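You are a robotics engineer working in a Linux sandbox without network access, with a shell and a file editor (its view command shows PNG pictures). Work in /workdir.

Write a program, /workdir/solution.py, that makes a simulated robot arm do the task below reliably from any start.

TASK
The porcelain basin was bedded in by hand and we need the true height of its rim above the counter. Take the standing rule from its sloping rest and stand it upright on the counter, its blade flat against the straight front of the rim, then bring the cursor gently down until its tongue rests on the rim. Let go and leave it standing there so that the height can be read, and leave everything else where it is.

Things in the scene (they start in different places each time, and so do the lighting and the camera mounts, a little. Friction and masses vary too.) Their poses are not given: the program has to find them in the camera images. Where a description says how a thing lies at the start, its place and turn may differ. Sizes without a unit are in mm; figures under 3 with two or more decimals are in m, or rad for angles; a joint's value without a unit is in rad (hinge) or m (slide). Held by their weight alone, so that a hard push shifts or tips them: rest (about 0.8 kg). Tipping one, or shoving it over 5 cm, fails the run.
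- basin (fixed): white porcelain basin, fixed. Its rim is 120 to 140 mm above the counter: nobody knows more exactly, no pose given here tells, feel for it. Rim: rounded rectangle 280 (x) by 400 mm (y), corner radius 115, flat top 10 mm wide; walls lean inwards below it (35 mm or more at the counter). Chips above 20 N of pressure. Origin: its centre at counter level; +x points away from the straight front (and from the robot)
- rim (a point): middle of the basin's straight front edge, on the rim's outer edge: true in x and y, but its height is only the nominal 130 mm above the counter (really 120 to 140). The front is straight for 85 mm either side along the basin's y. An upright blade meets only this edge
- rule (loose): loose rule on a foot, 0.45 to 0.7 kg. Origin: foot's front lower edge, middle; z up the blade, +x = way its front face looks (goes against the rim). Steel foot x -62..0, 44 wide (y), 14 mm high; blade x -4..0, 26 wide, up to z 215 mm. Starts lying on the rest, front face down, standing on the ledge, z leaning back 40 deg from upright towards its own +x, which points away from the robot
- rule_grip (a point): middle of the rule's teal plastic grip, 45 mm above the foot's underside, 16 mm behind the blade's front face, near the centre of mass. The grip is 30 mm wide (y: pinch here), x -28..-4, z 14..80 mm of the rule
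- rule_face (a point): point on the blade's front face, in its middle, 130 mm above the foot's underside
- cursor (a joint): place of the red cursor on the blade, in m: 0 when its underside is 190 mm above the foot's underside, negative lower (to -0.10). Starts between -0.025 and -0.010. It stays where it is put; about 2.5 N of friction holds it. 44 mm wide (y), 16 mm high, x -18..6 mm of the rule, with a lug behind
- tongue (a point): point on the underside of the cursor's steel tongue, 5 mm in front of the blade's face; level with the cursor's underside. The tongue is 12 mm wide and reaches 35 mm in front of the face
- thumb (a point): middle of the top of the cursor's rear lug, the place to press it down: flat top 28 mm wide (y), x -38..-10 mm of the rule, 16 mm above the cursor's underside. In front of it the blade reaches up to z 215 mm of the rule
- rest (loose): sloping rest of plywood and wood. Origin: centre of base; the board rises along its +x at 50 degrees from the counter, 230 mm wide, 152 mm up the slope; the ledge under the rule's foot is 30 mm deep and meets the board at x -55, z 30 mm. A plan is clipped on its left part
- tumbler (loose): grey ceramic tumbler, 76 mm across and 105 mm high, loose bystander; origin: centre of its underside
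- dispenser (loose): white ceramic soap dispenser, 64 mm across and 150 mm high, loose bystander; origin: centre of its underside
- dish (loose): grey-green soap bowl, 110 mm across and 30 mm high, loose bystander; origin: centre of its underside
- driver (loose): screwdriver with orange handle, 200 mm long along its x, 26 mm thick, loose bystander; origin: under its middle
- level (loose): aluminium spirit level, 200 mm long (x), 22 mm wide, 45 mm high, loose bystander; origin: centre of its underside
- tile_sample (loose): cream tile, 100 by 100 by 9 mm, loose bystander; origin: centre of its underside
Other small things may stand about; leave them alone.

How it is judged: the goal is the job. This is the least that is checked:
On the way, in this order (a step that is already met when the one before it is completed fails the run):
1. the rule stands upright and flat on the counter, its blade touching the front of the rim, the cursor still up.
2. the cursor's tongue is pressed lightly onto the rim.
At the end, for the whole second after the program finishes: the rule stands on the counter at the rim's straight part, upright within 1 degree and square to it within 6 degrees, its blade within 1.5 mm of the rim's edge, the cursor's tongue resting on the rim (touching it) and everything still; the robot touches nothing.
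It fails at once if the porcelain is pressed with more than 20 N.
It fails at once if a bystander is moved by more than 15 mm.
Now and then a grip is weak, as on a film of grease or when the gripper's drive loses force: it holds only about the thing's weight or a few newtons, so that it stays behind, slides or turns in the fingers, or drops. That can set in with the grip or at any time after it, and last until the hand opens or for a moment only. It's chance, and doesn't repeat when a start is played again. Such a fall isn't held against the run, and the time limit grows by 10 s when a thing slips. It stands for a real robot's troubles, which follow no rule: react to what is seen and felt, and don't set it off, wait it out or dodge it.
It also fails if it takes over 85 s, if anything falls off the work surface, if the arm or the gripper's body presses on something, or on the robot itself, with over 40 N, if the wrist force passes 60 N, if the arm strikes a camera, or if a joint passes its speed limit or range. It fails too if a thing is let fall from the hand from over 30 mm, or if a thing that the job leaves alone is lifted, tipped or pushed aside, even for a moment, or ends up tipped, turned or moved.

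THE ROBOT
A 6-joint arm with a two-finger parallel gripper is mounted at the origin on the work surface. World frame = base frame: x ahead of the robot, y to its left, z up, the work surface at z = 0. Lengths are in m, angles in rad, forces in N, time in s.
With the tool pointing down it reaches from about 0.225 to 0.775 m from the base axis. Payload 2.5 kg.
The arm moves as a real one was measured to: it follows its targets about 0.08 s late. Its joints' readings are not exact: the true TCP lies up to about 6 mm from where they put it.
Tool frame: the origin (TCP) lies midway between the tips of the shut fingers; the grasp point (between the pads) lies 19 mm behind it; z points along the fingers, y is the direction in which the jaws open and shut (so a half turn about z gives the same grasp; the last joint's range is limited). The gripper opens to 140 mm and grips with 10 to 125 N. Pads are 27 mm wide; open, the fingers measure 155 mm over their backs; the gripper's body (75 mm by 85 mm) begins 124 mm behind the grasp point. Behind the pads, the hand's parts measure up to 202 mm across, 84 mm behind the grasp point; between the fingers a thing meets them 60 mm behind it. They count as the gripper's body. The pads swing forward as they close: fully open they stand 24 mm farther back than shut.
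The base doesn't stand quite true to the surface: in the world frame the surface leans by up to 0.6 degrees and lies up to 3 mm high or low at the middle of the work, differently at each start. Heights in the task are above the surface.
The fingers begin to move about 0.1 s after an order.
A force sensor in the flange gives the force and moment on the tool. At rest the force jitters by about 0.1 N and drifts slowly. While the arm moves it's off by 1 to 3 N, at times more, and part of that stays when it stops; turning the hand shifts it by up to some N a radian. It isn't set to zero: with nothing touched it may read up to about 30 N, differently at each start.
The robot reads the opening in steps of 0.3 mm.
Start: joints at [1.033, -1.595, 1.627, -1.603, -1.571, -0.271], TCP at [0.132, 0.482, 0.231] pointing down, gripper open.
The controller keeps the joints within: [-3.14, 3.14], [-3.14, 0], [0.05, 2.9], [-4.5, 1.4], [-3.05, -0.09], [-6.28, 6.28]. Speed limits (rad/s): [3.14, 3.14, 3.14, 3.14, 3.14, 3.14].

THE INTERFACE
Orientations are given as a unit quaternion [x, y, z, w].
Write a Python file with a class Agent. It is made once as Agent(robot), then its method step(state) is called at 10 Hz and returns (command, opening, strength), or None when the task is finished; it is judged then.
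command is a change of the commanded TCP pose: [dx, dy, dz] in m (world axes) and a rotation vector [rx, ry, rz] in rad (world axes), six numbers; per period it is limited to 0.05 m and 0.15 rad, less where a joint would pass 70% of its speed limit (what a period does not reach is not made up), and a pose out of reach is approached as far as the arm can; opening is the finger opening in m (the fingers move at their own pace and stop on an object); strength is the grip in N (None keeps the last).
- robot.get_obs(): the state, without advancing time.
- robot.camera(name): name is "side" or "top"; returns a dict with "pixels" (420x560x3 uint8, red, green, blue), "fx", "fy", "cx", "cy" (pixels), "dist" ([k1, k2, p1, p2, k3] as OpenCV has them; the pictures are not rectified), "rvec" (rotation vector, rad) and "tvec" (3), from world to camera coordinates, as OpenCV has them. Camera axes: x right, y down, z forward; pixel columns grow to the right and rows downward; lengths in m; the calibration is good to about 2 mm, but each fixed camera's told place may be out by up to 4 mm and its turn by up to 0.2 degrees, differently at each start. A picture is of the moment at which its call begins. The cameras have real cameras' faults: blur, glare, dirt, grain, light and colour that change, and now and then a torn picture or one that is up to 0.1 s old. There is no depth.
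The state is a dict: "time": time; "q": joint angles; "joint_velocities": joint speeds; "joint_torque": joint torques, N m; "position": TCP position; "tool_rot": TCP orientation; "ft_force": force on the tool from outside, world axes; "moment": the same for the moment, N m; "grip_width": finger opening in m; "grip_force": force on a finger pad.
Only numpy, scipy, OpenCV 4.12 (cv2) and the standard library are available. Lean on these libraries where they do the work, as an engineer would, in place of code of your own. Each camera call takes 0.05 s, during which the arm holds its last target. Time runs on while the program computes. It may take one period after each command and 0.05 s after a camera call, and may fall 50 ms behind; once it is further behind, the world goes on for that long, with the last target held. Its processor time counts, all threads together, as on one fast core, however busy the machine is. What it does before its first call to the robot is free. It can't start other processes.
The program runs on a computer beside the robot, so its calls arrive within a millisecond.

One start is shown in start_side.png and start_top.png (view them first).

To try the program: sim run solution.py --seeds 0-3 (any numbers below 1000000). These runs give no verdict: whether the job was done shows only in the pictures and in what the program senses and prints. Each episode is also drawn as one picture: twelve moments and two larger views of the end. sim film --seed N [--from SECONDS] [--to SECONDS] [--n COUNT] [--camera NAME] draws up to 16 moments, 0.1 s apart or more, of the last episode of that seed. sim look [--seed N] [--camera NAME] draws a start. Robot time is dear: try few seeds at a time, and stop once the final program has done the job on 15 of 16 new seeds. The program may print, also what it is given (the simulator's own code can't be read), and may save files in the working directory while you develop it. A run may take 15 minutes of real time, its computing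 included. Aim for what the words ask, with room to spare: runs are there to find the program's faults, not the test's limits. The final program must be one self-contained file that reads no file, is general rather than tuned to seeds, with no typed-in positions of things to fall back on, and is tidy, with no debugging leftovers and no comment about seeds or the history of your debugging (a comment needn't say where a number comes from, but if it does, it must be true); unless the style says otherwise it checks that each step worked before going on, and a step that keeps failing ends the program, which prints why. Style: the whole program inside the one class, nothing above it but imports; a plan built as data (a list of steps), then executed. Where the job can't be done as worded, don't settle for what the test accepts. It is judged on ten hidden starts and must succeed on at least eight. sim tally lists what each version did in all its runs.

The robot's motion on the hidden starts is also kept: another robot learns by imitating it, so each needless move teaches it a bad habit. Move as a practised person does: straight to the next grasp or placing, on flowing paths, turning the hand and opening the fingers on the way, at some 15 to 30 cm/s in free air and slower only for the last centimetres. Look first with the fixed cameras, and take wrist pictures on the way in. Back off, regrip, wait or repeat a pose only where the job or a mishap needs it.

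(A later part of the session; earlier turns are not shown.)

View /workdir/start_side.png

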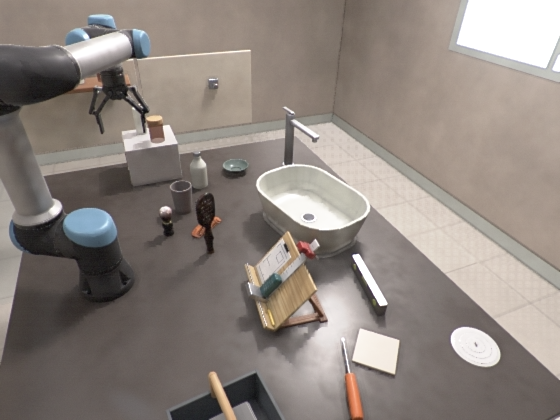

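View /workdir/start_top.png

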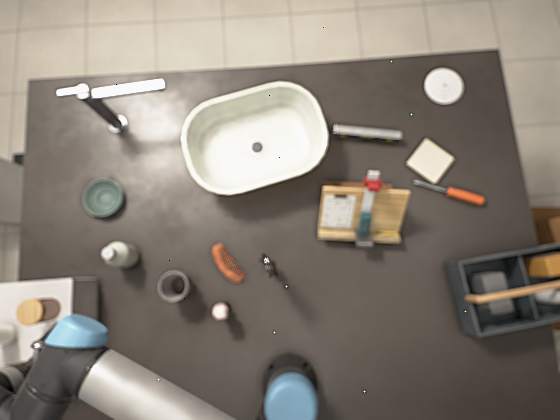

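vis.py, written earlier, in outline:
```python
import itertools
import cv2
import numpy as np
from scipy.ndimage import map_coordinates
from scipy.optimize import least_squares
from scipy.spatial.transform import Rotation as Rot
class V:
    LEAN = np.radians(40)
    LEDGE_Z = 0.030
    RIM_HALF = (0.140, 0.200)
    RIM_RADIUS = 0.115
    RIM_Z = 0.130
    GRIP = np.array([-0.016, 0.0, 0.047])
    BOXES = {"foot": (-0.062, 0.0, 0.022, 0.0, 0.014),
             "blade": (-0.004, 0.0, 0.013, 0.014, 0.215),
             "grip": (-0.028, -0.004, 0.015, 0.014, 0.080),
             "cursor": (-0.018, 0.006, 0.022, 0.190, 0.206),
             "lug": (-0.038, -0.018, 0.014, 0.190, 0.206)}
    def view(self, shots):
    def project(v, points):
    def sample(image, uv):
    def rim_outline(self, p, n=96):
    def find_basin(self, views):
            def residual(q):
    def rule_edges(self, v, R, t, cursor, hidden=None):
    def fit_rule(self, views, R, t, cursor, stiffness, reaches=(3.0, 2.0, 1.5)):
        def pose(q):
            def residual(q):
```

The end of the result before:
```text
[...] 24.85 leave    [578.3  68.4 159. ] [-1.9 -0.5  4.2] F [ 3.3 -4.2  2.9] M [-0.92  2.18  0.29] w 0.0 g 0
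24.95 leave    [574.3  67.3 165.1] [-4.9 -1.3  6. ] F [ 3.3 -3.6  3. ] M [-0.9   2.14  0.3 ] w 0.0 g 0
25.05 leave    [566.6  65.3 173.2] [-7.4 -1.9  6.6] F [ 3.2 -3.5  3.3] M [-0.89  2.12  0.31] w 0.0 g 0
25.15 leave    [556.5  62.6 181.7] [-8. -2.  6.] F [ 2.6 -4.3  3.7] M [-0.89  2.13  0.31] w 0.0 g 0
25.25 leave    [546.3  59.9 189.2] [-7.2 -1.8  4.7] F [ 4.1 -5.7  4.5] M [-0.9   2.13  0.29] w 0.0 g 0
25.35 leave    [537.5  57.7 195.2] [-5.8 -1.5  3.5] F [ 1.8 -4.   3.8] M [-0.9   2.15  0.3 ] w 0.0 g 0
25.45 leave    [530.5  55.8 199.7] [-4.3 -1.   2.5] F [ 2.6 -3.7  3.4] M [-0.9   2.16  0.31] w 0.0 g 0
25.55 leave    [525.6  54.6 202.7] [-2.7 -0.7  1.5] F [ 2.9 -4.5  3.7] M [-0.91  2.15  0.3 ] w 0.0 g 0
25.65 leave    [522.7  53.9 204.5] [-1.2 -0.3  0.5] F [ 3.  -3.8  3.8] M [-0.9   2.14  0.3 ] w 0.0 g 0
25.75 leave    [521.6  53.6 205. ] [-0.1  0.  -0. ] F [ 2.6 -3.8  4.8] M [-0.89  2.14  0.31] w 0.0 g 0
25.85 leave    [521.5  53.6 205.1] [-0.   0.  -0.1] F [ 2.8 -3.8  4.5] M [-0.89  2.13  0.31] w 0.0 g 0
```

View /workdir/pics/film_17_0.png

```bash
cd /workdir; cat > shots.py <<'E'
import pickle,sys,numpy as np,cv2
from vis import V
log,info=pickle.load(open(f'logs/{sys.argv[1]}.pkl','rb'))
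A=V();cols=[]
for ph,sh,st in info['shots'][1:]:
    r=[]
    for n in ('top','side'):
        v=A.view(sh[n]);u=A.project(v,np.r_[st['position'][:2],0.14]);x,y=(u-70).astype(int)
        im=np.mean([s['pixels'] for s in sh[n]],0).astype(np.uint8)
        r.append(cv2.resize(im[y:y+140,x:x+140,::-1],None,fx=4,fy=4,interpolation=cv2.INTER_CUBIC))
    cols.append(np.vstack(r))
cv2.imwrite('pics/z.png',np.hstack(cols))
E
python3 shots.py 0
```

View /workdir/pics/z.png

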